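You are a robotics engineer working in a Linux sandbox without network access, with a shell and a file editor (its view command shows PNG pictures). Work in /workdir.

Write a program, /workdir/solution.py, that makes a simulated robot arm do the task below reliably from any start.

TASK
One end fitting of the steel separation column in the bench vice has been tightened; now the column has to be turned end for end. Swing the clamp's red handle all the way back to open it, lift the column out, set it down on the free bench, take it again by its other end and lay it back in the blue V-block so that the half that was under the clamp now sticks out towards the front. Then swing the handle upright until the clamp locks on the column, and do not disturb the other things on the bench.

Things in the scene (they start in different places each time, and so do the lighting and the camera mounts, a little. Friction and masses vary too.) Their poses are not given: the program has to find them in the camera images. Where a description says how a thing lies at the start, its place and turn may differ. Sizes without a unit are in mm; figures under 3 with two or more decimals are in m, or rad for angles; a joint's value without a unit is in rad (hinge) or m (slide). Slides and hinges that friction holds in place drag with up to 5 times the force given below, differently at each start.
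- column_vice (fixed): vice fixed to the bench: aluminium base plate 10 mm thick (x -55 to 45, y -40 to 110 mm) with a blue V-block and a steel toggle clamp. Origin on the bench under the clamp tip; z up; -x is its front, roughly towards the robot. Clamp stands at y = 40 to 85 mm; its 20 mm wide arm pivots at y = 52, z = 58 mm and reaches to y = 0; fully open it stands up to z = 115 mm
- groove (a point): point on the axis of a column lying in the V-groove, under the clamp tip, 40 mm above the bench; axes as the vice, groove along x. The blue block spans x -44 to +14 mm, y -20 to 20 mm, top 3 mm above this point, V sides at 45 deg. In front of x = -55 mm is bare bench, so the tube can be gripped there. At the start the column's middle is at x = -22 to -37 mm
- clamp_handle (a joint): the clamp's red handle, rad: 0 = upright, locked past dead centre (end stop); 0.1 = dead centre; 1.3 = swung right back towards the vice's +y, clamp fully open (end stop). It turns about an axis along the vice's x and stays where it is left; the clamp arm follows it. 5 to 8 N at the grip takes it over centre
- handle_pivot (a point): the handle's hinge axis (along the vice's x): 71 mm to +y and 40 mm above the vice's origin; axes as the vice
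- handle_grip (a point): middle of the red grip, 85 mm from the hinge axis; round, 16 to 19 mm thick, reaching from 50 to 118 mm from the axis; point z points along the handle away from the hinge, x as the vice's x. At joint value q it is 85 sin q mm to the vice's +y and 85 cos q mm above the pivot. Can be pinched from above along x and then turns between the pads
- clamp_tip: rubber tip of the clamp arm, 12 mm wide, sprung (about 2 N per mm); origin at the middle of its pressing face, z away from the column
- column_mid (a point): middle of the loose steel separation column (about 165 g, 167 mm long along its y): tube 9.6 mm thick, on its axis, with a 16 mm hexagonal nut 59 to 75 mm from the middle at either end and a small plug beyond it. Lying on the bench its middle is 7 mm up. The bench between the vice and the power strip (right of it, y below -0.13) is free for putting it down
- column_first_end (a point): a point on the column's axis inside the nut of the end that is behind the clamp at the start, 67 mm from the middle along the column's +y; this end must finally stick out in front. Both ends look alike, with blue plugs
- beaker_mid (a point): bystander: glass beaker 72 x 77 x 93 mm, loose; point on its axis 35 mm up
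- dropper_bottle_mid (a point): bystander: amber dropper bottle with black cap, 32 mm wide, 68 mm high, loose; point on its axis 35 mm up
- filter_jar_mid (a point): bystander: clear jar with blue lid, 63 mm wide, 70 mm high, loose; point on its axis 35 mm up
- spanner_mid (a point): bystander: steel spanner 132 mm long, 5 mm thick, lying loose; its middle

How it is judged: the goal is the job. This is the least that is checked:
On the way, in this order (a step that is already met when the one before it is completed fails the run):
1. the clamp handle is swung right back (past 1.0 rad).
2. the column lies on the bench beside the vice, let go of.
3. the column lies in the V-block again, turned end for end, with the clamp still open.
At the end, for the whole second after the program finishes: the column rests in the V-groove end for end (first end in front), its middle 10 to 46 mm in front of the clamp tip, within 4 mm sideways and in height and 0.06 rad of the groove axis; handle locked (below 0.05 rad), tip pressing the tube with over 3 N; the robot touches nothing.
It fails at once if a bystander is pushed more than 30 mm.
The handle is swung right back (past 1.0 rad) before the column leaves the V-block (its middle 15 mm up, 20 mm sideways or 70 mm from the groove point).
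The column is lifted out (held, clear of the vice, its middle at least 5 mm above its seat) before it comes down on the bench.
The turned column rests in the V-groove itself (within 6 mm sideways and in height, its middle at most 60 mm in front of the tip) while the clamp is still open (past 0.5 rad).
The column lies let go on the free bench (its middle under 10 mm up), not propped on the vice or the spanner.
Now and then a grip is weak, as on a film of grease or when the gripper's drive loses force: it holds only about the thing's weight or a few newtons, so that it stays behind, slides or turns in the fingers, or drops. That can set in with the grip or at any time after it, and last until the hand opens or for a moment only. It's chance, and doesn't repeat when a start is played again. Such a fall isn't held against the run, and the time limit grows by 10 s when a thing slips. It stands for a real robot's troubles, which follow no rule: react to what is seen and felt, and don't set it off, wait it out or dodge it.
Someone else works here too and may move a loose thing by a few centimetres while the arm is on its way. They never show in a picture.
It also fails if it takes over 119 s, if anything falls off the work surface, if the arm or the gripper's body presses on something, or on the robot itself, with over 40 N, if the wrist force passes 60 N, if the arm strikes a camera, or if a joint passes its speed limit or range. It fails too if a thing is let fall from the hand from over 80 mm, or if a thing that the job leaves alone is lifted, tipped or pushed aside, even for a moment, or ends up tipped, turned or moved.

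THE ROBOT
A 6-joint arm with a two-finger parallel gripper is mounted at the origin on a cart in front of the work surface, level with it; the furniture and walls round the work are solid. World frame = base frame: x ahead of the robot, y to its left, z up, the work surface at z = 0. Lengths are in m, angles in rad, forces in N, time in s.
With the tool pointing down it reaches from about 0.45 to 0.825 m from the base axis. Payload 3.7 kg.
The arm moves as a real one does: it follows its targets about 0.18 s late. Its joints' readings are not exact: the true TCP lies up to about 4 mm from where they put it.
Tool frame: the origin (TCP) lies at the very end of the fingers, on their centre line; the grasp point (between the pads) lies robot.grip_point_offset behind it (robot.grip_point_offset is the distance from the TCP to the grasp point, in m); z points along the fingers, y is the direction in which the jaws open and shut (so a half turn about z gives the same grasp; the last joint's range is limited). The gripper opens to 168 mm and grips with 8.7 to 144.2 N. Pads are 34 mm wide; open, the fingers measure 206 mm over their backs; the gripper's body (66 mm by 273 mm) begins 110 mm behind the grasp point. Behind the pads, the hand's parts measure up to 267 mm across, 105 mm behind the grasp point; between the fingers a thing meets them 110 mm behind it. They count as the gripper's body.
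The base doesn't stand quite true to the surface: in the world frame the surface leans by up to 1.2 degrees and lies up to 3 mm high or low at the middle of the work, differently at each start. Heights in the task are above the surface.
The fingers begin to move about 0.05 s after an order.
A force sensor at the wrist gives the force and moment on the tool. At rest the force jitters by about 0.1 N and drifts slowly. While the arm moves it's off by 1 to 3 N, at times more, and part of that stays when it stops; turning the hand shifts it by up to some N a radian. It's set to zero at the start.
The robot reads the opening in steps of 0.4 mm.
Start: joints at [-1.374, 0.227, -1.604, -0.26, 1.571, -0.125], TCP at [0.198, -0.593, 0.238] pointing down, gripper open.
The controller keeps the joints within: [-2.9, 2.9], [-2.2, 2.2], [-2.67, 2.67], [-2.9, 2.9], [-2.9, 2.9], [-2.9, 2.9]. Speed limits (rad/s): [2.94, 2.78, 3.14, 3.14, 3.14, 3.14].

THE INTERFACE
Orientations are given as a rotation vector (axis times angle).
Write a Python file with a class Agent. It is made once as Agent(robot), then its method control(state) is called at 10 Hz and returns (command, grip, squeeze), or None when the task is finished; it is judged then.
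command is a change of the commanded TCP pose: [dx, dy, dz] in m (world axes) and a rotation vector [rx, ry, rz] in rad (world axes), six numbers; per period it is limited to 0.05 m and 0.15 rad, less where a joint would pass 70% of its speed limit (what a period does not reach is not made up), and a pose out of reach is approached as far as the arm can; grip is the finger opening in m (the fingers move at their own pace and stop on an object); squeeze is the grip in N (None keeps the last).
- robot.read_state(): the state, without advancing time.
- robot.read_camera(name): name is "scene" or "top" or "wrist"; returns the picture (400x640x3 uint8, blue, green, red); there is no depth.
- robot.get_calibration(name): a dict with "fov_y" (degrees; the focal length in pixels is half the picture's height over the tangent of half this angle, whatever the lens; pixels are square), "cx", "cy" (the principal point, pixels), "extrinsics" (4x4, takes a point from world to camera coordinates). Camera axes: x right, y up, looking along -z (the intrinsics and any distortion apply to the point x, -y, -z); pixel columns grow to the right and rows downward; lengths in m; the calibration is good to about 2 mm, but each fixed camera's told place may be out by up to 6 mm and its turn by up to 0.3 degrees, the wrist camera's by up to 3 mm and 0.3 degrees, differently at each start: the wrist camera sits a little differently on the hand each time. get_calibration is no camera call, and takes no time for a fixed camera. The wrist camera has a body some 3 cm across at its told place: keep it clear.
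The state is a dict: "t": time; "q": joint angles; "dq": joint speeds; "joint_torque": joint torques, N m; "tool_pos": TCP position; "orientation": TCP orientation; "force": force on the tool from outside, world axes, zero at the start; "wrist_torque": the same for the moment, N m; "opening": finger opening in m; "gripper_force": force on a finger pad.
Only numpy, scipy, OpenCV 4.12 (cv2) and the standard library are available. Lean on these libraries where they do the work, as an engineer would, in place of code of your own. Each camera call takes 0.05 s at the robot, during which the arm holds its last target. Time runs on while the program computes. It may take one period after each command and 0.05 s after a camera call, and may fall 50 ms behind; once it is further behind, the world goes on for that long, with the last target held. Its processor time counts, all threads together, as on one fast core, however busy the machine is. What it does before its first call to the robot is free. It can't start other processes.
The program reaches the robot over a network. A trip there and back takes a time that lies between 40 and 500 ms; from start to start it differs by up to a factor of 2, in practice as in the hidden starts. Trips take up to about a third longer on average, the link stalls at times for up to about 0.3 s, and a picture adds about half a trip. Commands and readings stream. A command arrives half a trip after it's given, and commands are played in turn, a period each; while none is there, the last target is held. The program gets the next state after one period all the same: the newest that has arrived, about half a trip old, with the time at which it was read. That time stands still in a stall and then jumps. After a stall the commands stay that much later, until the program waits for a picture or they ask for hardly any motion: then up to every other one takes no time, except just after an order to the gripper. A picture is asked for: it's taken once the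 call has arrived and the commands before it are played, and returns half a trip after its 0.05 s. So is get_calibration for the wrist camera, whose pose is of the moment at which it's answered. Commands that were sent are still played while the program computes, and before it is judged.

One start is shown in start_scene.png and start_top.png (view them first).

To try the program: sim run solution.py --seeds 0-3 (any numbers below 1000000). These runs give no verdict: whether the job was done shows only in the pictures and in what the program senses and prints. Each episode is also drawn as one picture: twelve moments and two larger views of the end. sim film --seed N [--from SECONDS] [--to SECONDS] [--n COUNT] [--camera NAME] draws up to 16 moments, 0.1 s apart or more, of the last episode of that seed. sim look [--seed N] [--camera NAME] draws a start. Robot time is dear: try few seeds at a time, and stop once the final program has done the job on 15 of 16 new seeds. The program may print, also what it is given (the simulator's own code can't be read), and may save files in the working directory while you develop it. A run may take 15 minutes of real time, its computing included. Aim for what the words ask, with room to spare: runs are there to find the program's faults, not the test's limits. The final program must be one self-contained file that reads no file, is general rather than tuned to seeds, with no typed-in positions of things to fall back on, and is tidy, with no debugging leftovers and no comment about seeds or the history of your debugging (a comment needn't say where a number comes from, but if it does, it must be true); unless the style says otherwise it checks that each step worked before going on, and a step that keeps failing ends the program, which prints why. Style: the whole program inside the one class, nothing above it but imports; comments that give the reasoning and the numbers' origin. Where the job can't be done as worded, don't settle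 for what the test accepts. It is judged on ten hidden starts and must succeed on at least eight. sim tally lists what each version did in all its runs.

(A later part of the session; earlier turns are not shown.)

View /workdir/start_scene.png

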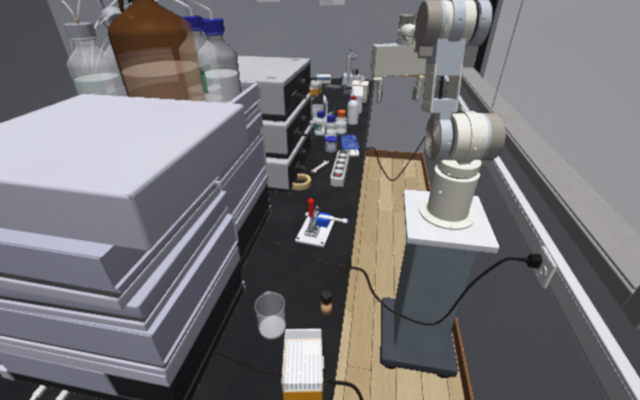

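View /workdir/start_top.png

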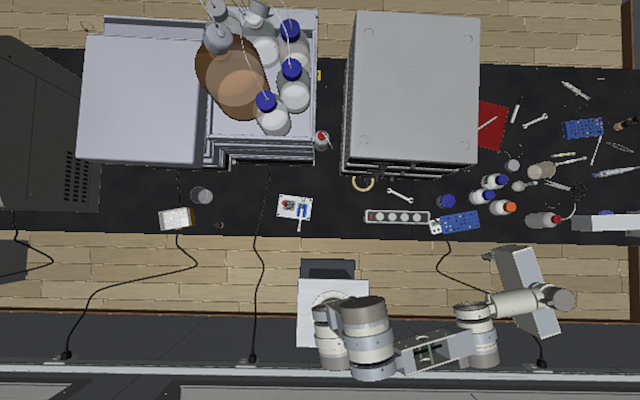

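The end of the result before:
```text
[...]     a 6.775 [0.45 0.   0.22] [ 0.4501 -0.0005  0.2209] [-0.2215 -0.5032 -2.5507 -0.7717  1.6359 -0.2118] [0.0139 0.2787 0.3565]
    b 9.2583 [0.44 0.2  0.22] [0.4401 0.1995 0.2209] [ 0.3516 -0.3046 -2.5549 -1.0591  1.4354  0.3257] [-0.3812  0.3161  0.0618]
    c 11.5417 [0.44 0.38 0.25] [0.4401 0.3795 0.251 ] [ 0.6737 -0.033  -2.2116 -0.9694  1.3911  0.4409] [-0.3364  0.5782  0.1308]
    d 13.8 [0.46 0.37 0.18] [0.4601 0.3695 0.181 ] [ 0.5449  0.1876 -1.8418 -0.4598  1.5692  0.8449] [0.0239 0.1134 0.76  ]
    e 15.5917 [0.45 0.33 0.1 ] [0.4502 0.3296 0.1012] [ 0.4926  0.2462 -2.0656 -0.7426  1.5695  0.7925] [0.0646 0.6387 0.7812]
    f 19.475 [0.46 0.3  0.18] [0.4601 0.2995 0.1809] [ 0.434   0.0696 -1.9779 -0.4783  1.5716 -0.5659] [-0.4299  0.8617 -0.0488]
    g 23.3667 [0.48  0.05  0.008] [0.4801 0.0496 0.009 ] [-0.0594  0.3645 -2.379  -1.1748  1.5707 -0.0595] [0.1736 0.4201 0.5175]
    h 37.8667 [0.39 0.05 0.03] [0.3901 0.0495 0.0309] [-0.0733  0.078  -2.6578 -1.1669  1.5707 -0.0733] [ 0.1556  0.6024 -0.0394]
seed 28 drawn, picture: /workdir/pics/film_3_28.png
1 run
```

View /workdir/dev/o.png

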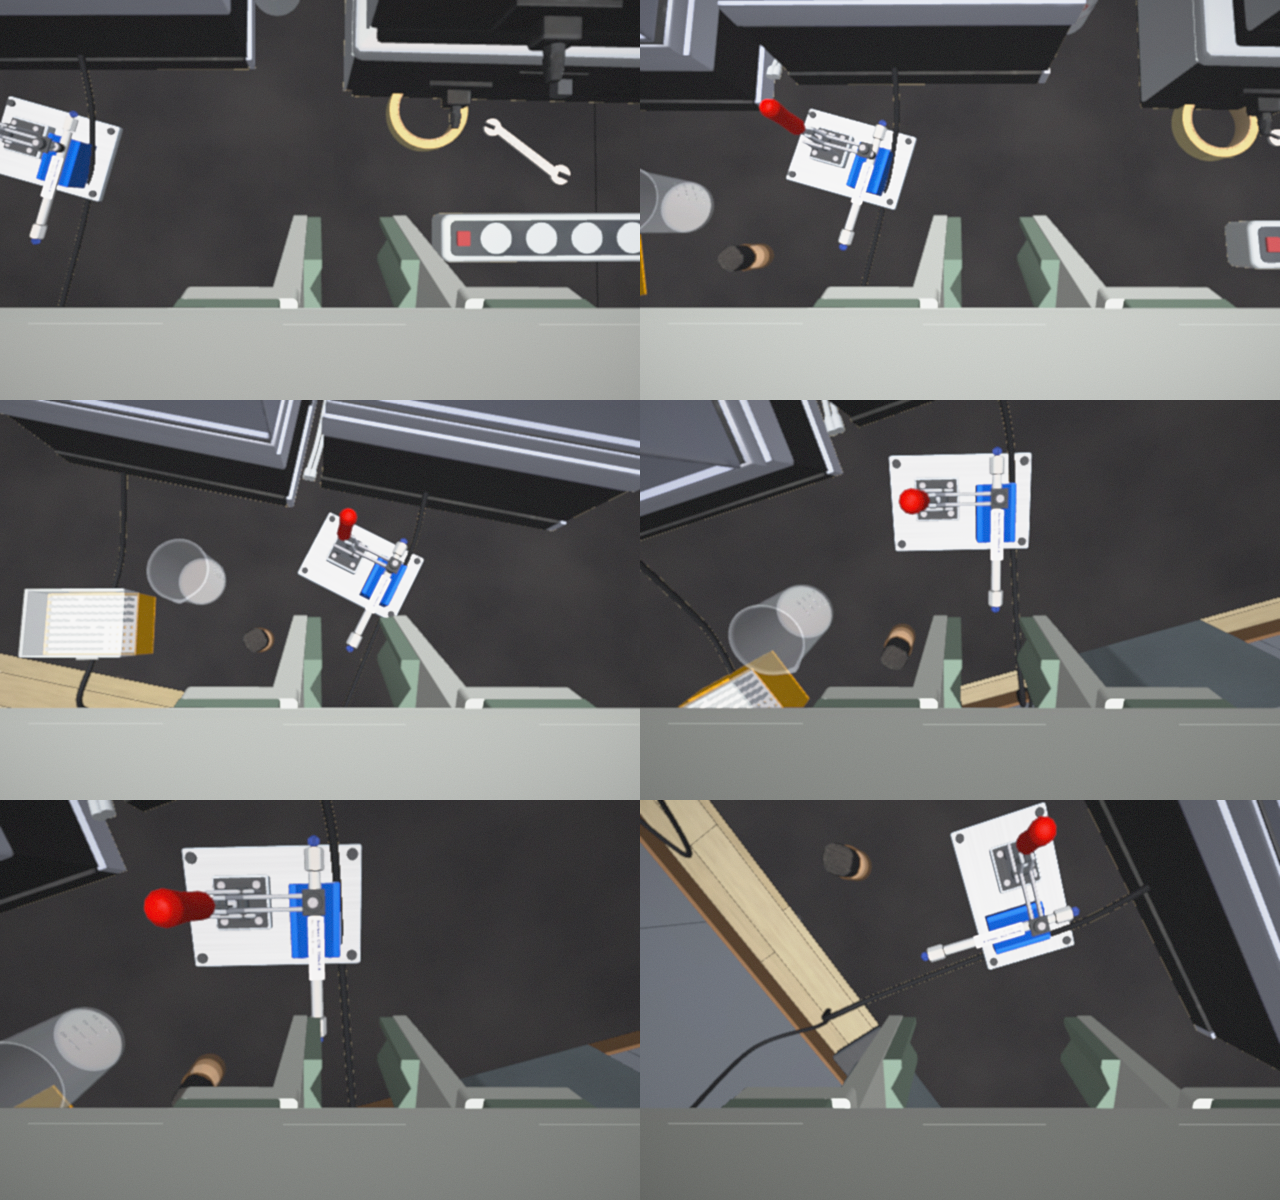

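```bash
cd /workdir; cat > dev/a2.py <<'E'
import pickle,numpy as np,cv2
from scipy.spatial.transform import Rotation as Rot
np.set_printoptions(precision=4,suppress=True,linewidth=170)
log,pics,top=pickle.load(open('dev/p2.pkl','rb'))
for tag,im,c,st in pics:
    T=np.eye(4);T[:3,:3]=Rot.from_rotvec(st['orientation']).as_matrix();T[:3,3]=st['tool_pos']
    M=np.linalg.inv(T)@np.linalg.inv(c['extrinsics'])
    print(tag,M[:3,3],Rot.from_matrix(M[:3,:3]).as_rotvec(),c['fov_y'],c['cx'],c['cy'],st['opening'],st['wrist_torque'])
for i,(st,p,g) in enumerate(log):
    if 26<st['t']<37 and (st['force'][2]>1 or i%10==0): print(i,round(st['t'],2),p[2].round(5),st['tool_pos'][2].round(5),st['force'])
for st,p,g in log[5:40]: print(round(st['t'],2),p,st['tool_pos'],st['force'],st['opening'],st['gripper_force'])
P={t:(im,c) for t,im,c,st in pics}
def ray(t,u,v):
    c=P[t][1];Ti=np.linalg.inv(c['extrinsics']);f=200/np.tan(np.radians(c['fov_y'])/2)
    return Ti[:3,3],Ti[:3,:3]@[(u-c['cx'])/f,-(v-c['cy'])/f,-1]
for t,u,v in[('a',252,68),('a',345,90),('a',600,103),('b',118,110),('b',150,82),('b',400,82),('c',292,106),('d',197,74),('e',120,73),('c',560,130),('c',70,65)]:
    o,d=ray(t,u,v);print(t,u,v,o-d*o[2]/d[2])
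# side projections on x planes
cv2.imwrite('dev/o.png',np.vstack([cv2.resize(P[t][0][:130],None,fx=2.3,fy=2.3,interpolation=cv2.INTER_CUBIC) for t in 'abcd']))
E
python3 dev/a2.py
```

View /workdir/dev/o.png

```text
0 [ 0.0941 -0.023  -0.2193] [2.0716 2.071  0.2923] 59.93965264752783 316.43218625758504 197.55516837057024 0.167926 [ 0.0086 -0.0012  0.0055]
a [ 0.0941 -0.023  -0.2193] [2.0716 2.071  0.2923] 59.93965264752783 316.43218625758504 197.55516837057024 0.040018 [-0.0165  0.8192  0.0071]
b [ 0.0941 -0.023  -0.2193] [2.0716 2.071  0.2923] 59.93965264752783 316.43218625758504 197.55516837057024 0.040018 [-0.0139  1.0778 -0.0093]
c [ 0.0941 -0.023  -0.2193] [2.0716 2.071  0.2923] 59.93965264752783 316.43218625758504 197.55516837057024 0.040018 [-0.2438  1.068  -0.0008]
d [ 0.0941 -0.023  -0.2193] [2.0716 2.071  0.2923] 59.93965264752783 316.43218625758504 197.55516837057024 0.040018 [-0.0286  0.0154  0.0089]
e [ 0.0941 -0.023  -0.2193] [2.0716 2.071  0.2923] 59.93965264752783 316.43218625758504 197.55516837057024 0.040018 [-0.0394  0.0152  0.0042]
f [ 0.0941 -0.023  -0.2193] [2.0716 2.071  0.2923] 59.93965264752783 316.43218625758504 197.55516837057024 0.099858 [-0.0296  0.0178  0.0193]
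g [ 0.0941 -0.023  -0.2193] [2.0716 2.071  0.2923] 59.93965264752783 316.43218625758504 197.55516837057024 0.000374 [-0.015   0.0247 -0.0038]
h [ 0.0941 -0.023  -0.2193] [2.0716 2.071  0.2923] 59.93965264752783 316.43218625758504 197.55516837057024 0.000374 [-0.0141  0.0257  0.017 ]
220 26.98 0.0043 0.00571 [-0.3323  0.1455  0.0051]
230 27.98 0.0033 0.00472 [0.0603 0.5923 0.4836]
240 28.94 0.0023 0.00375 [0.117  0.8524 0.2692]
250 29.97 0.0013 0.00273 [0.2763 0.9526 0.5305]
260 30.98 0.0003 0.00172 [0.3222 0.6201 0.1351]
265 31.48 -0.0001 0.00125 [-2.6734  0.7497  3.8581]
266 31.58 -0.0001 0.00122 [-5.9711  0.2932  9.0267]
267 31.67 -0.0001 0.0012 [-8.4694  0.4487 12.717 ]
268 31.67 -0.0001 0.0012 [-8.4694  0.4487 12.717 ]
269 31.88 -0.0001 0.00117 [-13.836    0.1823  20.6285]
270 31.96 -0.0001 0.00117 [-14.0186   0.3358  20.8656]
271 32.05 -0.0001 0.00117 [-14.1093   0.3027  20.8373]
272 32.17 -0.0001 0.00117 [-14.0979   0.3202  21.0602]
273 32.28 0.00024 0.00117 [-14.1886   0.3374  21.1209]
274 32.38 0.00119 0.00117 [-14.4154   0.11    21.0913]
275 32.44 0.00268 0.00117 [-14.2363   0.1635  21.0765]
276 32.58 0.0046 0.00117 [-14.1384   0.2015  20.8879]
277 32.67 0.00688 0.00117 [-14.2536   0.2308  21.0291]
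278 32.77 0.00942 0.00126 [1.0676 0.5992 2.5775]
280 32.97 0.01495 0.00292 [ 0.2093  0.7229 -0.255 ]
290 33.97 0.03 0.02775 [-0.0087  0.3917  0.3201]
300 34.98 0.03 0.03092 [ 0.4729 -0.2376 -0.2727]
310 35.98 0.03 0.03096 [-0.0701  0.8096  0.2813]
320 36.98 0.03 0.03095 [0.0233 0.6639 0.3264]
0.77 [ 0.1976 -0.5924  0.2376] [ 0.1976 -0.5924  0.2376] [ 0.0519 -0.0424 -0.0313] 0.167926 0.0
0.86 [ 0.1986 -0.5908  0.2376] [ 0.1976 -0.5924  0.2376] [ 0.0878 -0.0822 -0.1789] 0.167926 0.0
1.52 [ 0.2016 -0.5862  0.2378] [ 0.1976 -0.5924  0.2376] [ 0.0919 -0.092   0.0559] 0.167926 0.0
1.59 [ 0.2064 -0.5788  0.2381] [ 0.1976 -0.5924  0.2376] [-0.0977 -0.0712  0.1177] 0.167926 0.0
1.73 [ 0.2129 -0.5689  0.2384] [ 0.1976 -0.5924  0.2376] [ 0.131  -0.0738  0.035 ] 0.16530799999999998 0.0
1.82 [ 0.2207 -0.5568  0.2389] [ 0.1977 -0.5921  0.2376] [-0.1872 -0.7664 -0.0955] 0.152218 0.0
1.93 [ 0.2299 -0.5427  0.2394] [ 0.1989 -0.5902  0.2376] [-0.4778 -1.6328  0.2223] 0.136884 0.0
2.03 [ 0.2401 -0.5269  0.24  ] [ 0.2022 -0.5852  0.2379] [ 0.1092 -0.5045  0.292 ] 0.120054 0.0
2.12 [ 0.2513 -0.5097  0.2406] [ 0.2067 -0.5785  0.2385] [-0.0859 -0.3836  0.1902] 0.10584199999999999 0.0
2.22 [ 0.2633 -0.4913  0.2412] [ 0.2126 -0.5698  0.2392] [-0.5065 -2.03    1.1801] 0.09162999999999999 0.0
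2.33 [ 0.2759 -0.4719  0.242 ] [ 0.2219 -0.556   0.24  ] [-0.697  -0.5747  0.3619] 0.073304 0.0
2.42 [ 0.2889 -0.4519  0.2427] [ 0.2302 -0.5432  0.2406] [ 0.7617 -0.7086 -0.4221] 0.059092 0.0
2.52 [ 0.3021 -0.4315  0.2434] [ 0.2395 -0.5291  0.2412] [-0.8042 -0.5414 -0.4326] 0.045253999999999996 0.0
2.62 [ 0.3155 -0.411   0.2442] [ 0.2515 -0.5108  0.242 ] [ 0.7616 -0.0784  1.2611] 0.040392 0.0
2.73 [ 0.3287 -0.3905  0.2449] [ 0.2644 -0.4912  0.2429] [-0.1811  0.0454  1.1731] 0.040018 0.0
2.79 [ 0.3417 -0.3705  0.2456] [ 0.2718 -0.4803  0.2436] [ 1.6653 -0.893   0.9424] 0.040018 0.0
2.93 [ 0.3543 -0.3512  0.2463] [ 0.29   -0.4525  0.2448] [-1.5227  0.8082 -1.27  ] 0.040018 0.0
3.02 [ 0.3663 -0.3328  0.247 ] [ 0.3021 -0.4339  0.2455] [-1.1797  1.0843  0.9946] 0.040018 0.0
3.13 [ 0.3775 -0.3155  0.2476] [ 0.3165 -0.4118  0.2464] [-0.1644  0.4049 -0.4271] 0.040018 0.0
3.22 [ 0.3877 -0.2997  0.2482] [ 0.3275 -0.3949  0.247 ] [0.7942 1.5889 0.5126] 0.040018 0.0
3.33 [ 0.3969 -0.2856  0.2487] [ 0.3426 -0.3716  0.2479] [1.1162 0.6304 1.3897] 0.040018 0.0
3.43 [ 0.4047 -0.2735  0.2491] [ 0.3551 -0.3523  0.2486] [ 0.3075  0.9862 -0.1625] 0.040018 0.0
3.52 [ 0.4112 -0.2636  0.2495] [ 0.365  -0.3369  0.2491] [ 2.1269  0.8139 -0.5605] 0.040018 0.0
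3.61 [ 0.416  -0.2562  0.2498] [ 0.3754 -0.3209  0.2497] [ 0.2166  2.4133 -0.2424] 0.040018 0.0
3.73 [ 0.419  -0.2516  0.2499] [ 0.3882 -0.3009  0.2503] [ 0.8532  0.128  -0.0252] 0.040018 0.0
3.83 [ 0.42 -0.25  0.25] [ 0.3965 -0.2879  0.2507] [ 0.2505  0.6125 -0.3106] 0.040018 0.0
3.92 [ 0.4203 -0.2472  0.2497] [ 0.4037 -0.2766  0.251 ] [0.5    0.871  0.5191] 0.040018 0.0
4.03 [ 0.4213 -0.2393  0.2487] [ 0.4108 -0.2648  0.2507] [ 0.2582  1.2101 -0.7482] 0.040018 0.0
4.12 [ 0.4228 -0.2269  0.2472] [ 0.4147 -0.2581  0.2505] [ 0.8846  0.2492 -0.4158] 0.040018 0.0
4.22 [ 0.4247 -0.2109  0.2453] [ 0.4177 -0.2536  0.2508] [-0.4034  1.0055 -0.2216] 0.040018 0.0
4.33 [ 0.427 -0.192  0.243] [ 0.4193 -0.2508  0.2507] [ 0.2334 -1.069   0.346 ] 0.040018 0.0
4.42 [ 0.4295 -0.1709  0.2405] [ 0.4201 -0.2477  0.2499] [ 0.6621 -1.6285  0.1942] 0.040018 0.0
4.49 [ 0.4322 -0.1483  0.2378] [ 0.4207 -0.2424  0.2489] [-0.564  -1.0948 -0.0578] 0.040018 0.0
4.63 [ 0.435 -0.125  0.235] [ 0.4229 -0.2259  0.2476] [-0.6382 -0.7602  0.4265] 0.040018 0.0
4.73 [ 0.4378 -0.1017  0.2322] [ 0.425  -0.2102  0.2461] [-0.7449  0.0487  1.1354] 0.040018 0.0
a 252 68 [0.6573 0.1083 0.    ]
a 345 90 [ 0.6278 -0.0155  0.    ]
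a 600 103 [ 0.6105 -0.3546  0.    ]
b 118 110 [0.6185 0.4957 0.    ]
b 150 82 [0.659 0.454 0.   ]
b 400 82 [0.6591 0.1061 0.    ]
c 292 106 [0.6207 0.4761 0.    ]
d 197 74 [0.6193 0.4806 0.    ]
e 120 73 [0.6174 0.4814 0.    ]
c 560 130 [0.6628 0.0859 0.    ]
c 70 65 [0.6172 0.8138 0.    ]
```

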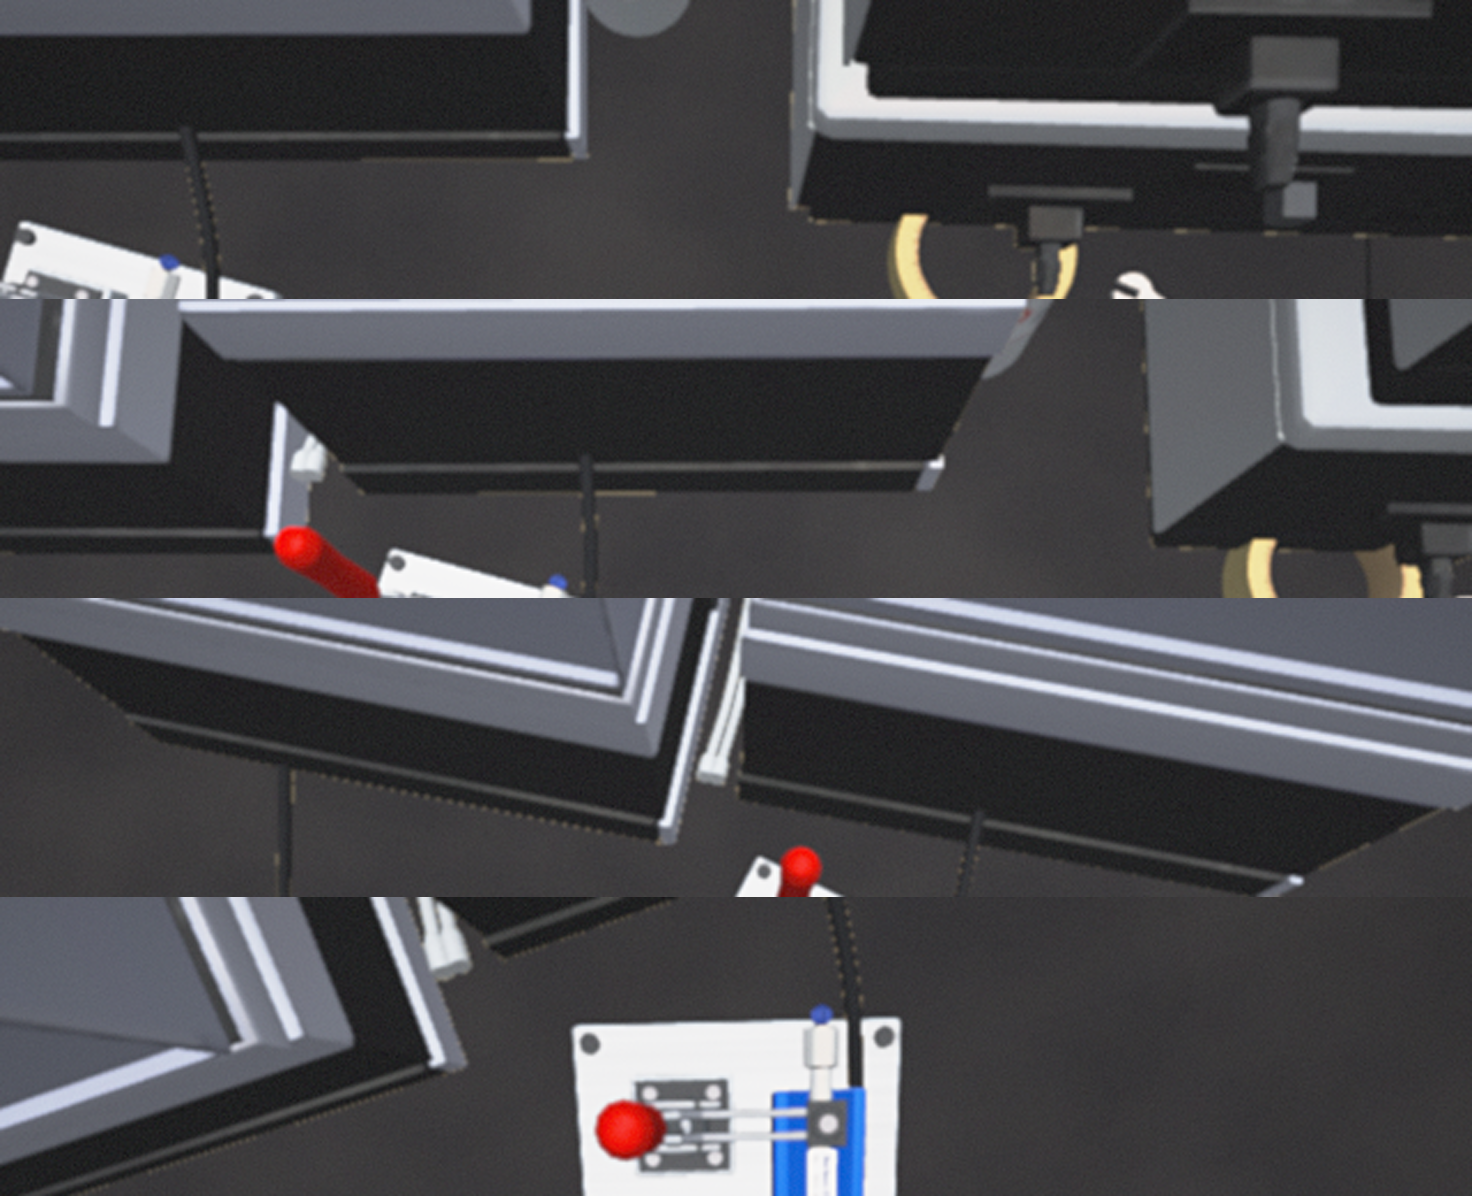

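```bash
cd /workdir; cat > dev/a3.py <<'E'
exec(open('dev/a2.py').read().split("for tag")[0])
P={t:(im,c) for t,im,c,st in pics}
def ray(t,u,v):
    c=P[t][1];Ti=np.linalg.inv(c['extrinsics']);f=200/np.tan(np.radians(c['fov_y'])/2)
    d=Ti[:3,:3]@[(u-c['cx'])/f,-(v-c['cy'])/f,-1];return Ti[:3,3],d/np.linalg.norm(d)
def tri(*o):
    A=0;b=0
    for x in o:
        p,d=ray(*x);M=np.eye(3)-np.outer(d,d);A=A+M;b=b+M@p
    X=np.linalg.solve(A,b);return X,[np.linalg.norm(np.cross(X-ray(*x)[0],ray(*x)[1])).round(4) for x in o]
print(tri(('b',73,70),('c',285,68),('d',153,63)))
print(tri(('b',46,55),('c',279,54),('d',128,60)))
print(tri(('b',26,44),('c',272,44),('d',102,65)))
print(tri(('a',230,13),('b',431,25)))
print(tri(('a',357,49),('b',566,54)))
print(tri(('a',456,125),('b',625,130)))
# grey panel lines on the middle instrument: intersect planes through the lines seen in c with that in a/b
z=lambda im:cv2.resize(im,None,fx=6,fy=6,interpolation=cv2.INTER_CUBIC)
cv2.imwrite('dev/o.png',np.vstack([z(P['b'][0][205:320,240:490]),np.hstack([z(P['0'][0][205:320,130:255]),z(P['0'][0][205:320,455:580])])]))
E
python3 dev/a3.py
```

View /workdir/dev/o.png

```text
(array([0.6176, 0.4754, 0.1178]), [np.float64(0.0013), np.float64(0.0009), np.float64(0.0004)])
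(array([0.6169, 0.4789, 0.1487]), [np.float64(0.0016), np.float64(0.0005), np.float64(0.0012)])
(array([0.6156, 0.4842, 0.168 ]), [np.float64(0.0013), np.float64(0.001), np.float64(0.0021)])
(array([0.659 , 0.1054, 0.1293]), [np.float64(0.0), np.float64(0.0)])
(array([ 0.6153, -0.0139,  0.15  ]), [np.float64(0.0005), np.float64(0.0005)])
(array([ 0.5656, -0.1336,  0.0718]), [np.float64(0.0012), np.float64(0.0012)])
```

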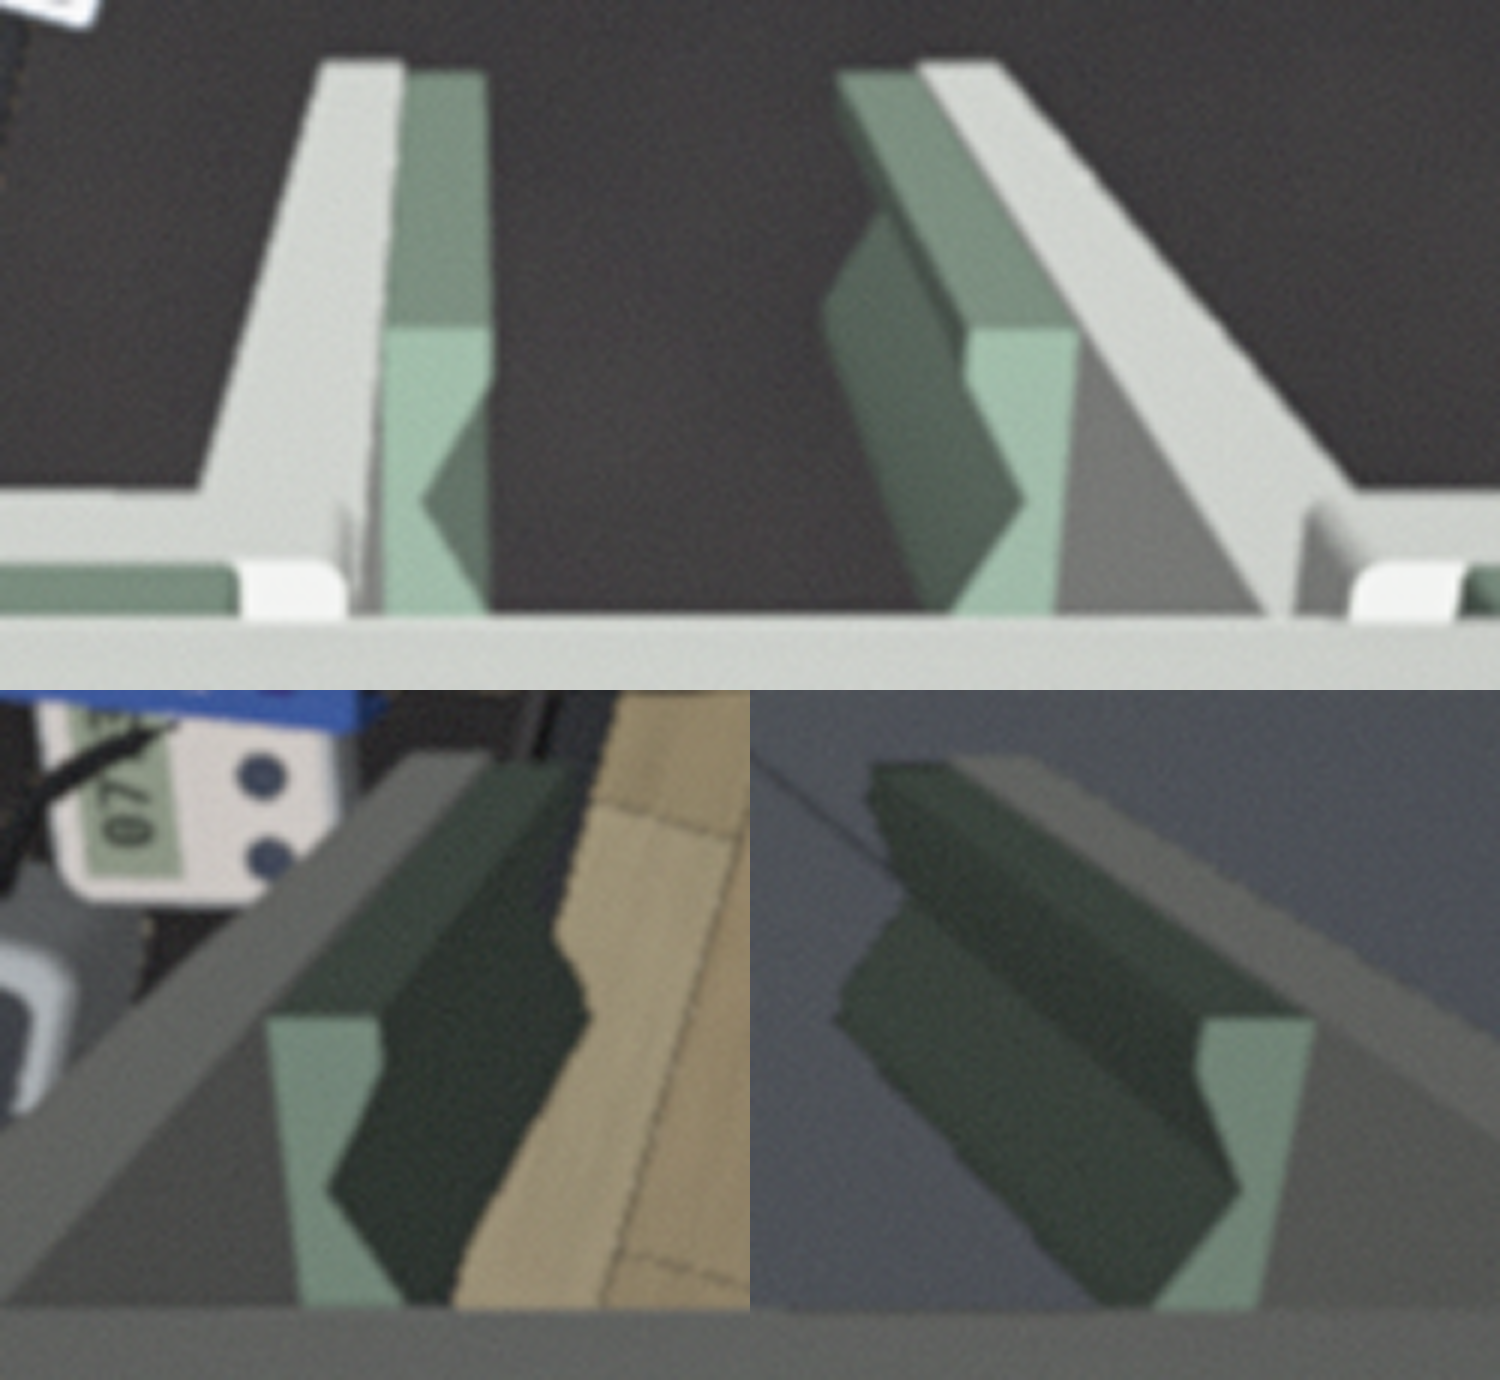

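```bash
cd /workdir; cat > dev/b1.py <<'E'
exec(open('dev/a2.py').read().split("for tag")[0])
from scipy.optimize import least_squares
from scipy.ndimage import map_coordinates
def T(R,p):
    M=np.eye(4);M[:3,:3]=R;M[:3,3]=p;return M
V=[]
for tag,im,c,st in pics:
    H=T(Rot.from_rotvec(st['orientation']).as_matrix(),st['tool_pos'])
    V.append(dict(tag=tag,im=im,g=im.astype(np.float32).mean(2),H=H,o=st['opening']/2))
M0=np.linalg.inv(V[0]['H'])@np.linalg.inv(pics[0][2]['extrinsics']);c=pics[0][2];f0=200/np.tan(np.radians(c['fov_y'])/2)
names='mx my mz rx ry rz vx vy vz va vb vc bias df k1 XF a0 a1 p ZP XB ZB XP'.split()
x0=np.array([0,0,0,0,0,0,.537,.337,0,0,0,-.303,0,0,0,.018,.018,.024,.009,.07,.033,.1215,.017])
def proj(x,Pt):
    M=M0@T(Rot.from_rotvec(x[3:6]).as_matrix(),[0,0,0]);M[:3,3]+=x[:3]
    p=(Pt-M[:3,3])@M[:3,:3];u=np.c_[p[:,0]/-p[:,2],p[:,1]/p[:,2]]
    u=u*(1+x[14]*(u**2).sum(1,keepdims=True))
    return u*f0*(1+x[13])+[c['cx'],c['cy']]
def segs(x,v):
    S=[]
    if v['tag'] in PL:
        W=np.linalg.inv(v['H'])@T(Rot.from_rotvec(x[9:12]).as_matrix(),x[6:9])
        C=np.array([[-.055,-.04],[.045,-.04],[.045,.11],[-.055,.11]]);cam=np.linalg.inv(W)@M0[:,3]
        for i in range(4):
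            a,b=C[i],C[(i+1)%4];n=np.array([b[1]-a[1],a[0]-b[0]])
            if (cam[:2]-a)@n>0 : 
                S.append(None);continue
            S.append((W[:3,:3]@[*a,.01]+W[:3,3],W[:3,:3]@[*b,.01]+W[:3,3],-1,30))
    else: S+=[None]*4
    XF,a0,a1,p,ZP,XB,ZB,XP=x[15:];o=v['o']
    for s in(1,-1):
        if v['tag'] not in FI: S+=[None]*4;continue
        S+=[([XF,s*(o+.0105),0],[XF,s*(o+.016),0],s,5),([XF,s*(o+a0),0],[XF,s*(o+a1),-.08],s,20),([XP,s*(o+.0015),-ZP],[XP,s*(o+.0075),-ZP],s,6),([XP-.001,s*(o+p),-ZP],[-.005,s*(o+p),-ZP],s,15)]
    return S
PL='abcdef';FI='abcdegh'
def measure(x,rng):
    O=[]
    for vi,v in enumerate(V):
        for si,s in enumerate(segs(x,v)):
            if s is None: continue
            a,b,pol,n=s;t=(np.arange(n)+1.5)/(n+2);uv=proj(x,np.outer(1-t,a)+np.outer(t,b));d=uv[-1]-uv[0];d/=np.linalg.norm(d);nr=np.array([d[1],-d[0]])*pol
            k=np.arange(-rng,rng+.1,.25);Q=uv[:,None]+k[:,None]*nr
            pr=map_coordinates(v['g'],[Q[...,1],Q[...,0]],order=1);g=pr[:,:-4]-pr[:,4:];kk=k[2:-2]
            for i in range(n):
                j=g[i].argmax()
                if g[i,j]<5 or j<2 or j>len(kk)-3: continue
                w=np.clip(g[i]-.4*g[i,j],0,None)*(abs(kk-kk[j])<2);O.append((vi,si,t[i],*(uv[i]+nr*(w@kk/w.sum())),*nr))
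    return np.array(O)
def res(x,O):
    r=np.zeros(len(O))
    for vi,v in enumerate(V):
        for si,s in enumerate(segs(x,v)):
            m=(O[:,0]==vi)&(O[:,1]==si)
            if s is None or not m.any(): continue
            t=O[m,2];uv=proj(x,np.outer(1-t,s[0])+np.outer(t,s[1]));r[m]=((O[m,3:5]-uv)*O[m,5:]).sum(1)-x[12]
    return r
def fit(x,sig,rngs):
    for rng in rngs:
        O=measure(x,rng);s=least_squares(lambda z:np.r_[res(x0+z*sig,O),z*.1],(x-x0)/sig,loss='soft_l1',f_scale=.2);x=x0+s.x*sig
    r=res(x,O);print(' '.join('%s=%.5f'%a for a in zip(names,x)),'mad',np.median(abs(r)))
    return x,O,r
sig=np.array([.003]*3+[.005]*3+[.02,.02,.005,.02,.02,.1,.3,1e-7,1e-7]+[.001,.005,.005,.003,.01,.001,.001,.001])
x,O,r=fit(x0,sig,[12,8,5,3,3])
for vi,v in enumerate(V): print(v['tag'],[round(float(np.median(r[m])),2) if (m:=(O[:,0]==vi)&(O[:,1]==si)).any() else None for si in range(12)])
ims=[]
for vi in(2,4,5,6):
    im=cv2.resize(V[vi]['im'],None,fx=1.2,fy=1.2)
    for o,rr in zip(O[O[:,0]==vi],r[O[:,0]==vi]): cv2.circle(im,tuple(((o[3:5]+.5)*1.2).astype(int)),1,(0,255,0) if abs(rr)<.5 else (0,0,255))
    ims.append(im)
cv2.imwrite('dev/o.png',np.vstack([np.hstack(ims[:2]),np.hstack(ims[2:])]))
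sig[13]=.02;sig[14]=.05
x,O,r=fit(x,sig,[3,3])
for vi,v in enumerate(V): print(v['tag'],[round(float(np.median(r[m])),2) if (m:=(O[:,0]==vi)&(O[:,1]==si)).any() else None for si in range(12)])
print('bench z at touch',x[8]+(Rot.from_rotvec(x[9:12]).as_matrix()[:,2][:2]@(x[6:8]-[.48,.05])))
E
python3 dev/b1.py
```

View /workdir/dev/o.png

```text
mx=-0.00199 my=0.00125 mz=-0.00094 rx=-0.00131 ry=0.00097 rz=-0.00565 vx=0.54242 vy=0.32543 vz=0.00085 va=0.00044 vb=-0.01958 vc=-0.28328 bias=0.02735 df=0.00000 k1=0.00000 XF=0.01604 a0=0.01777 a1=0.02007 p=0.00857 ZP=0.06472 XB=0.03300 ZB=0.12150 XP=0.01539 mad 0.16129582134716747
0 [None, None, None, None, None, None, None, None, None, None, None, None]
a [None, -0.09, 1.4, 0.44, -0.17, -0.16, -0.42, -0.06, 0.55, 0.01, 0.33, -0.09]
b [None, -0.33, 0.06, None, -0.14, -0.08, -0.41, -0.05, 0.57, 0.02, 0.27, -0.21]
c [0.1, 0.05, 0.08, None, -0.22, -0.06, -0.46, -0.09, 0.56, 0.02, 0.26, -0.1]
d [0.08, 0.17, -0.17, -0.1, -0.18, -0.17, -0.31, -0.01, 0.49, -0.04, 0.39, 0.11]
e [-0.32, -0.2, -0.44, -0.27, -0.19, -0.16, -0.32, -0.03, 0.52, -0.06, 0.4, 0.12]
f [0.04, 0.55, 0.04, None, None, None, None, None, None, None, None, None]
g [None, None, None, None, 0.19, 0.21, -0.04, 0.38, 0.34, 0.12, 0.08, -0.91]
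h [None, None, None, None, 0.15, 0.2, -0.04, 0.36, 0.36, 0.12, 0.06, -0.85]
mx=-0.00084 my=0.00119 mz=-0.00497 rx=-0.00027 ry=0.00115 rz=-0.00534 vx=0.54273 vy=0.32560 vz=0.00011 va=-0.01043 vb=-0.00428 vc=-0.28306 bias=0.03505 df=0.01261 k1=0.00835 XF=0.01632 a0=0.01787 a1=0.02023 p=0.00868 ZP=0.06575 XB=0.03300 ZB=0.12150 XP=0.01571 mad 0.13652992408071596
0 [None, None, None, None, None, None, None, None, None, None, None, None]
a [None, -0.21, -0.04, 0.08, -0.28, -0.14, -0.4, -0.07, 0.42, 0.04, 0.31, -0.06]
b [None, -0.19, -0.07, None, -0.25, -0.06, -0.38, -0.04, 0.41, 0.05, 0.25, -0.19]
c [-0.24, 0.11, 0.17, None, -0.39, -0.04, -0.42, -0.05, 0.42, 0.05, 0.25, -0.08]
d [0.13, 0.08, -0.17, 0.0, -0.31, -0.13, -0.26, -0.01, 0.32, 0.01, 0.36, 0.12]
e [-0.0, 0.06, 0.04, -0.13, -0.31, -0.13, -0.27, -0.02, 0.37, -0.03, 0.38, 0.14]
f [0.04, 0.31, -0.01, None, None, None, None, None, None, None, None, None]
g [None, None, None, None, 0.06, 0.16, -0.04, 0.27, 0.2, -0.02, 0.06, -1.08]
h [None, None, None, None, 0.02, 0.16, -0.04, 0.25, 0.21, -0.0, 0.05, -1.04]
bench z at touch 0.0029357761549131667
```

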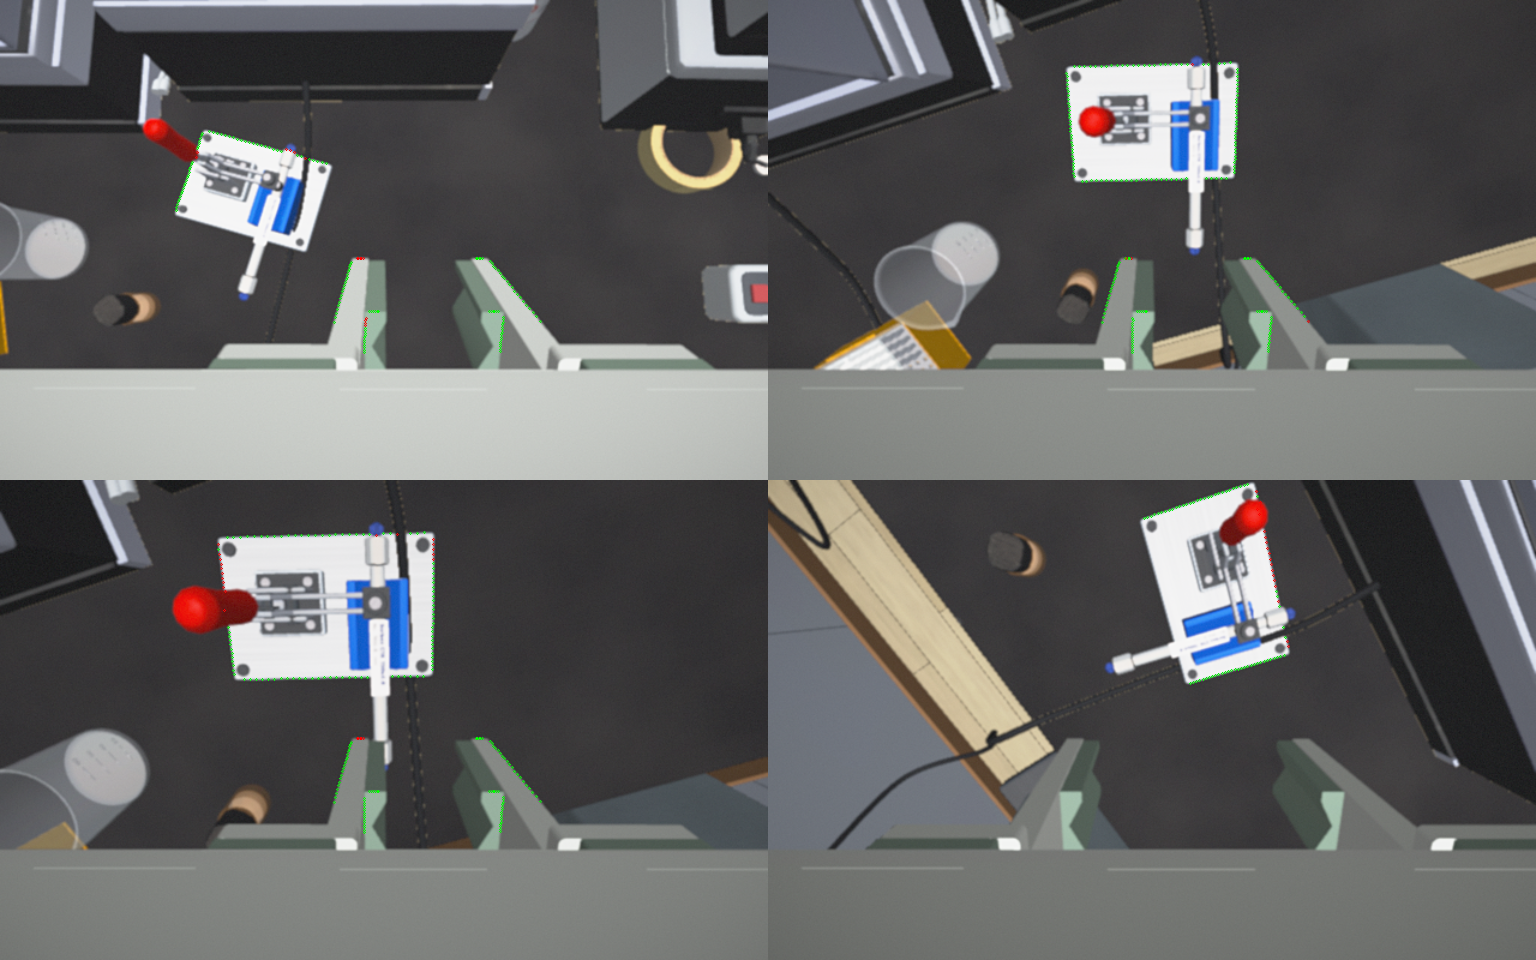

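```bash
cd /workdir; cat > dev/kin.py <<'E'
import numpy as np
from scipy.spatial.transform import Rotation as Rot
def T(R=np.eye(3),p=(0,0,0)):
    M=np.eye(4);M[:3,:3]=R;M[:3,3]=p;return M
def R(ax,a): 
    c,s=np.cos(a),np.sin(a)
    return T({'x':[[1,0,0],[0,c,-s],[0,s,c]],'y':[[c,0,s],[0,1,0],[-s,0,c]],'z':[[c,-s,0],[s,c,0],[0,0,1]]}[ax])
def fk(q,p):
    return R('z',q[0])@T(p=[p[0],p[1],p[2]])@R('y',q[1])@T(p=[p[7],0,p[3]])@R('y',-q[2])@T(p=[p[8],0,p[4]])@R('y',q[3]-np.pi/2)@T(p=[p[5],0,p[9]])@R('x',q[4]-np.pi/2)@R('x',np.pi)@R('z',q[5])@T(p=[0,0,p[6]])
if __name__=='__main__':
    import pickle
    from scipy.optimize import least_squares
    log,pics,top=pickle.load(open('dev/p2.pkl','rb'));S=[l[0] for l in log[::5]]
    s=least_squares(lambda p:np.concatenate([fk(s['q'],p)[:3,3]-s['tool_pos'] for s in S]+[p*1e-5]),[0,.078,.3,.333,.324,.23,.3,0,0,0]);print(s.x.round(4).tolist(),abs(s.fun).max())
    print(max((Rot.from_matrix(fk(t['q'],s.x)[:3,:3])*Rot.from_rotvec(t['orientation']).inv()).magnitude() for t in S))
E
python3 dev/kin.py
```

```text
[0.0, 0.078, 0.3096, 0.3346, 0.3257, 0.2302, 0.3134, 0.0, -0.0, -0.0] 3.345999999597674e-06
8.904974996642216e-16
```

```bash
cd /workdir; python3 - <<'E'
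s=open('dev/b1.py').read()
s=s.replace("V=[]","import sys;sys.path.insert(0,'dev');import kin,functools\nKP=[0,.078,.3096,.3346,.3257,.2302,.3134,0,0,0]\n@functools.lru_cache(4000)\ndef FK(q): return kin.fk(q,KP)\nV=[]")
s=s.replace("H=H,o","H=H,q=st['q'],o").replace("XB ZB XP'","XB ZB XP j2 j3 j4 j5'").replace(".1215,.017])",".1215,.017,0,0,0,0])").replace("x[15:];","x[15:23];")
s=s.replace("W=np.linalg.inv(v['H'])@T(Rot","W=np.linalg.inv(FK(tuple(v['q']+np.r_[0,x[23:27],0])))@T(Rot").replace(".001,.001,.001])",".001,.001,.001]+[.003]*4)")
s=s.replace("print('bench z at touch'","H=FK(tuple(log[268][0]['q']+np.r_[0,x[23:27],0]));print('tcp at touch',H[:3,3]);print('bench z at touch'")
s=s.replace("ims=[]","H=FK(tuple(log[268][0]['q']+np.r_[0,x[23:27],0]));print('tcp at touch',H[:3,3],x[8]+(Rot.from_rotvec(x[9:12]).as_matrix()[:,2][:2]@(x[6:8]-[.48,.05])))\nims=[]")
open('dev/b2.py','w').write(s)
E
python3 dev/b2.py
```

```text
mx=-0.00198 my=0.00069 mz=-0.00105 rx=-0.00108 ry=-0.00076 rz=-0.00045 vx=0.54604 vy=0.32975 vz=0.00655 va=0.00415 vb=-0.01247 vc=-0.27734 bias=0.35659 df=0.00000 k1=0.00000 XF=0.01606 a0=0.01766 a1=0.02000 p=0.00845 ZP=0.06452 XB=0.03300 ZB=0.12150 XP=0.01523 j2=-0.01005 j3=0.00169 j4=-0.00120 j5=0.00366 mad 0.12172138440079708
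0 [None, None, None, None, None, None, None, None, None, None, None, None]
a [None, -0.22, -0.15, 0.04, -0.06, -0.06, -0.17, -0.06, 0.15, -0.02, 0.11, -0.06]
b [None, -0.31, 0.18, None, -0.03, -0.01, -0.18, -0.07, 0.16, -0.0, 0.03, -0.14]
c [-0.1, -0.07, 0.1, None, -0.08, 0.02, -0.22, -0.05, 0.16, -0.01, 0.03, -0.06]
d [0.06, 0.01, -0.08, -0.11, -0.09, -0.11, -0.05, -0.03, 0.07, -0.05, 0.16, 0.16]
e [0.03, -0.08, -0.12, -0.22, -0.07, -0.07, -0.06, -0.04, 0.13, -0.07, 0.17, 0.19]
f [0.17, 0.96, 0.11, None, None, None, None, None, None, None, None, None]
g [None, None, None, None, 0.15, 0.08, 0.01, 0.3, 0.1, 0.11, 0.03, -1.42]
h [None, None, None, None, 0.1, 0.08, 0.02, 0.26, 0.1, 0.12, 0.02, -1.38]
tcp at touch [0.4847 0.0503 0.0069] 0.005030192589667701
mx=-0.00104 my=0.00060 mz=-0.00514 rx=-0.00002 ry=-0.00094 rz=-0.00092 vx=0.54359 vy=0.32883 vz=-0.00068 va=-0.00439 vb=-0.00490 vc=-0.27767 bias=0.18460 df=0.01385 k1=0.01034 XF=0.01616 a0=0.01782 a1=0.02021 p=0.00864 ZP=0.06540 XB=0.03300 ZB=0.12150 XP=0.01536 j2=0.00301 j3=0.00299 j4=-0.00268 j5=0.00453 mad 0.11127148328744725
0 [None, None, None, None, None, None, None, None, None, None, None, None]
a [None, -0.16, -0.07, 0.03, -0.11, -0.06, -0.2, -0.04, 0.16, 0.01, 0.11, -0.08]
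b [None, -0.22, 0.0, None, -0.07, 0.02, -0.18, -0.07, 0.15, 0.01, 0.05, -0.15]
c [-0.32, 0.05, 0.12, None, -0.19, 0.04, -0.2, -0.05, 0.16, 0.02, 0.03, -0.07]
d [-0.04, -0.05, -0.09, -0.02, -0.12, -0.08, -0.04, -0.01, 0.08, -0.02, 0.16, 0.15]
e [0.18, 0.06, -0.03, -0.11, -0.12, -0.07, -0.05, -0.02, 0.13, -0.04, 0.18, 0.18]
f [0.08, 0.66, 0.05, None, None, None, None, None, None, None, None, None]
g [None, None, None, None, 0.11, 0.03, 0.0, 0.2, 0.08, 0.01, 0.02, -1.07]
h [None, None, None, None, 0.07, 0.03, 0.01, 0.16, 0.08, 0.04, 0.01, -1.02]
tcp at touch [0.482  0.0508 0.0015]
bench z at touch 0.00045131171125755353
```

```bash
cd /workdir; cat > dev/c1.py <<'E'
import cv2,numpy as np
out=[]
for f,(r0,c0) in (('w_c',(95,215)),('x_e',(25,135)),('w_e',(90,210)),('x_f',(10,260))):
    im=cv2.imread('dev/%s.png'%f);I=cv2.GaussianBlur(im.astype(np.float32),(0,0),.7);b,g,r=cv2.split(I)
    ch=b-np.maximum(g,r);h=(g-r)/np.maximum(b-r,1)
    v=np.zeros_like(im);v[(ch>25)&(h<.22)]=(255,0,255);v[(ch>25)&(h>=.22)]=(255,200,0);v[(r-np.maximum(g,b)>.45*r)&(r>50)]=(0,0,255)
    n,l,st,ce=cv2.connectedComponentsWithStats(((ch>25)).astype(np.uint8))
    for i in range(1,n):
        if st[i,4]>8: print(f,ce[i].round(),st[i,4],np.median(I[l==i],0).round(),np.percentile(h[l==i],[5,50,95]).round(2),ch[l==i].max().round())
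    out.append(np.vstack([cv2.resize(x[r0:r0+200,c0:c0+240],None,fx=1.6,fy=1.6,interpolation=0) for x in(im,v)]))
cv2.imwrite('dev/o.png',np.hstack(out))
E
python3 dev/c1.py
```

View /workdir/dev/o.png

```text
w_c [345. 108.] 80 [179. 112.  95.] [0.18 0.19 0.21] 77.0
w_c [359. 174.] 842 [230. 136.  82.] [0.29 0.35 0.42] 101.0
w_c [331. 151.] 259 [220. 135.  86.] [0.25 0.33 0.42] 99.0
w_c [330. 165.] 108 [220. 141. 104.] [0.28 0.32 0.41] 99.0
w_c [331. 189.] 574 [232. 139.  81.] [0.3  0.35 0.42] 104.0
w_c [345. 271.] 48 [170.  98.  84.] [0.06 0.17 0.2 ] 85.0
x_e [313.  41.] 125 [158.  84.  66.] [0.13 0.2  0.21] 86.0
x_e [332. 119.] 1349 [203. 105.  39.] [0.26 0.4  0.43] 118.0
x_e [297.  88.] 213 [210. 124.  57.] [0.24 0.34 0.43] 113.0
x_e [295. 102.] 138 [210. 125.  58.] [0.23 0.35 0.43] 114.0
x_e [299. 135.] 872 [212. 111.  34.] [0.24 0.4  0.43] 117.0
x_e [322. 239.] 13 [133.  83.  70.] [0.13 0.22 0.29] 56.0
w_e [307. 202.] 749 [214. 117.  68.] [0.26 0.33 0.41] 106.0
w_e [331. 202.] 132 [210. 128.  88.] [0.22 0.28 0.39] 103.0
w_e [340. 202.] 111 [216. 141. 102.] [0.21 0.31 0.38] 102.0
w_e [375. 214.] 54 [158. 100.  86.] [0.12 0.16 0.18] 74.0
w_e [225. 219.] 32 [171. 102.  91.] [-0.15  0.14  0.2 ] 87.0
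w_e [341. 228.] 51 [201. 147. 124.] [0.29 0.31 0.4 ] 83.0
w_e [314. 229.] 247 [219. 132.  71.] [0.31 0.36 0.42] 105.0
x_f [394. 110.] 115 [213. 117.  75.] [0.23 0.32 0.44] 117.0
x_f [402. 108.] 50 [228. 169. 148.] [0.22 0.26 0.37] 89.0
x_f [367. 117.] 731 [216. 109.  44.] [0.25 0.4  0.47] 117.0
x_f [435. 111.] 71 [170.  92.  72.] [0.12 0.19 0.21] 93.0
x_f [380. 141.] 697 [230. 132.  54.] [0.25 0.4  0.47] 118.0
x_f [284. 156.] 65 [169.  89.  68.] [0.12 0.2  0.23] 97.0
```

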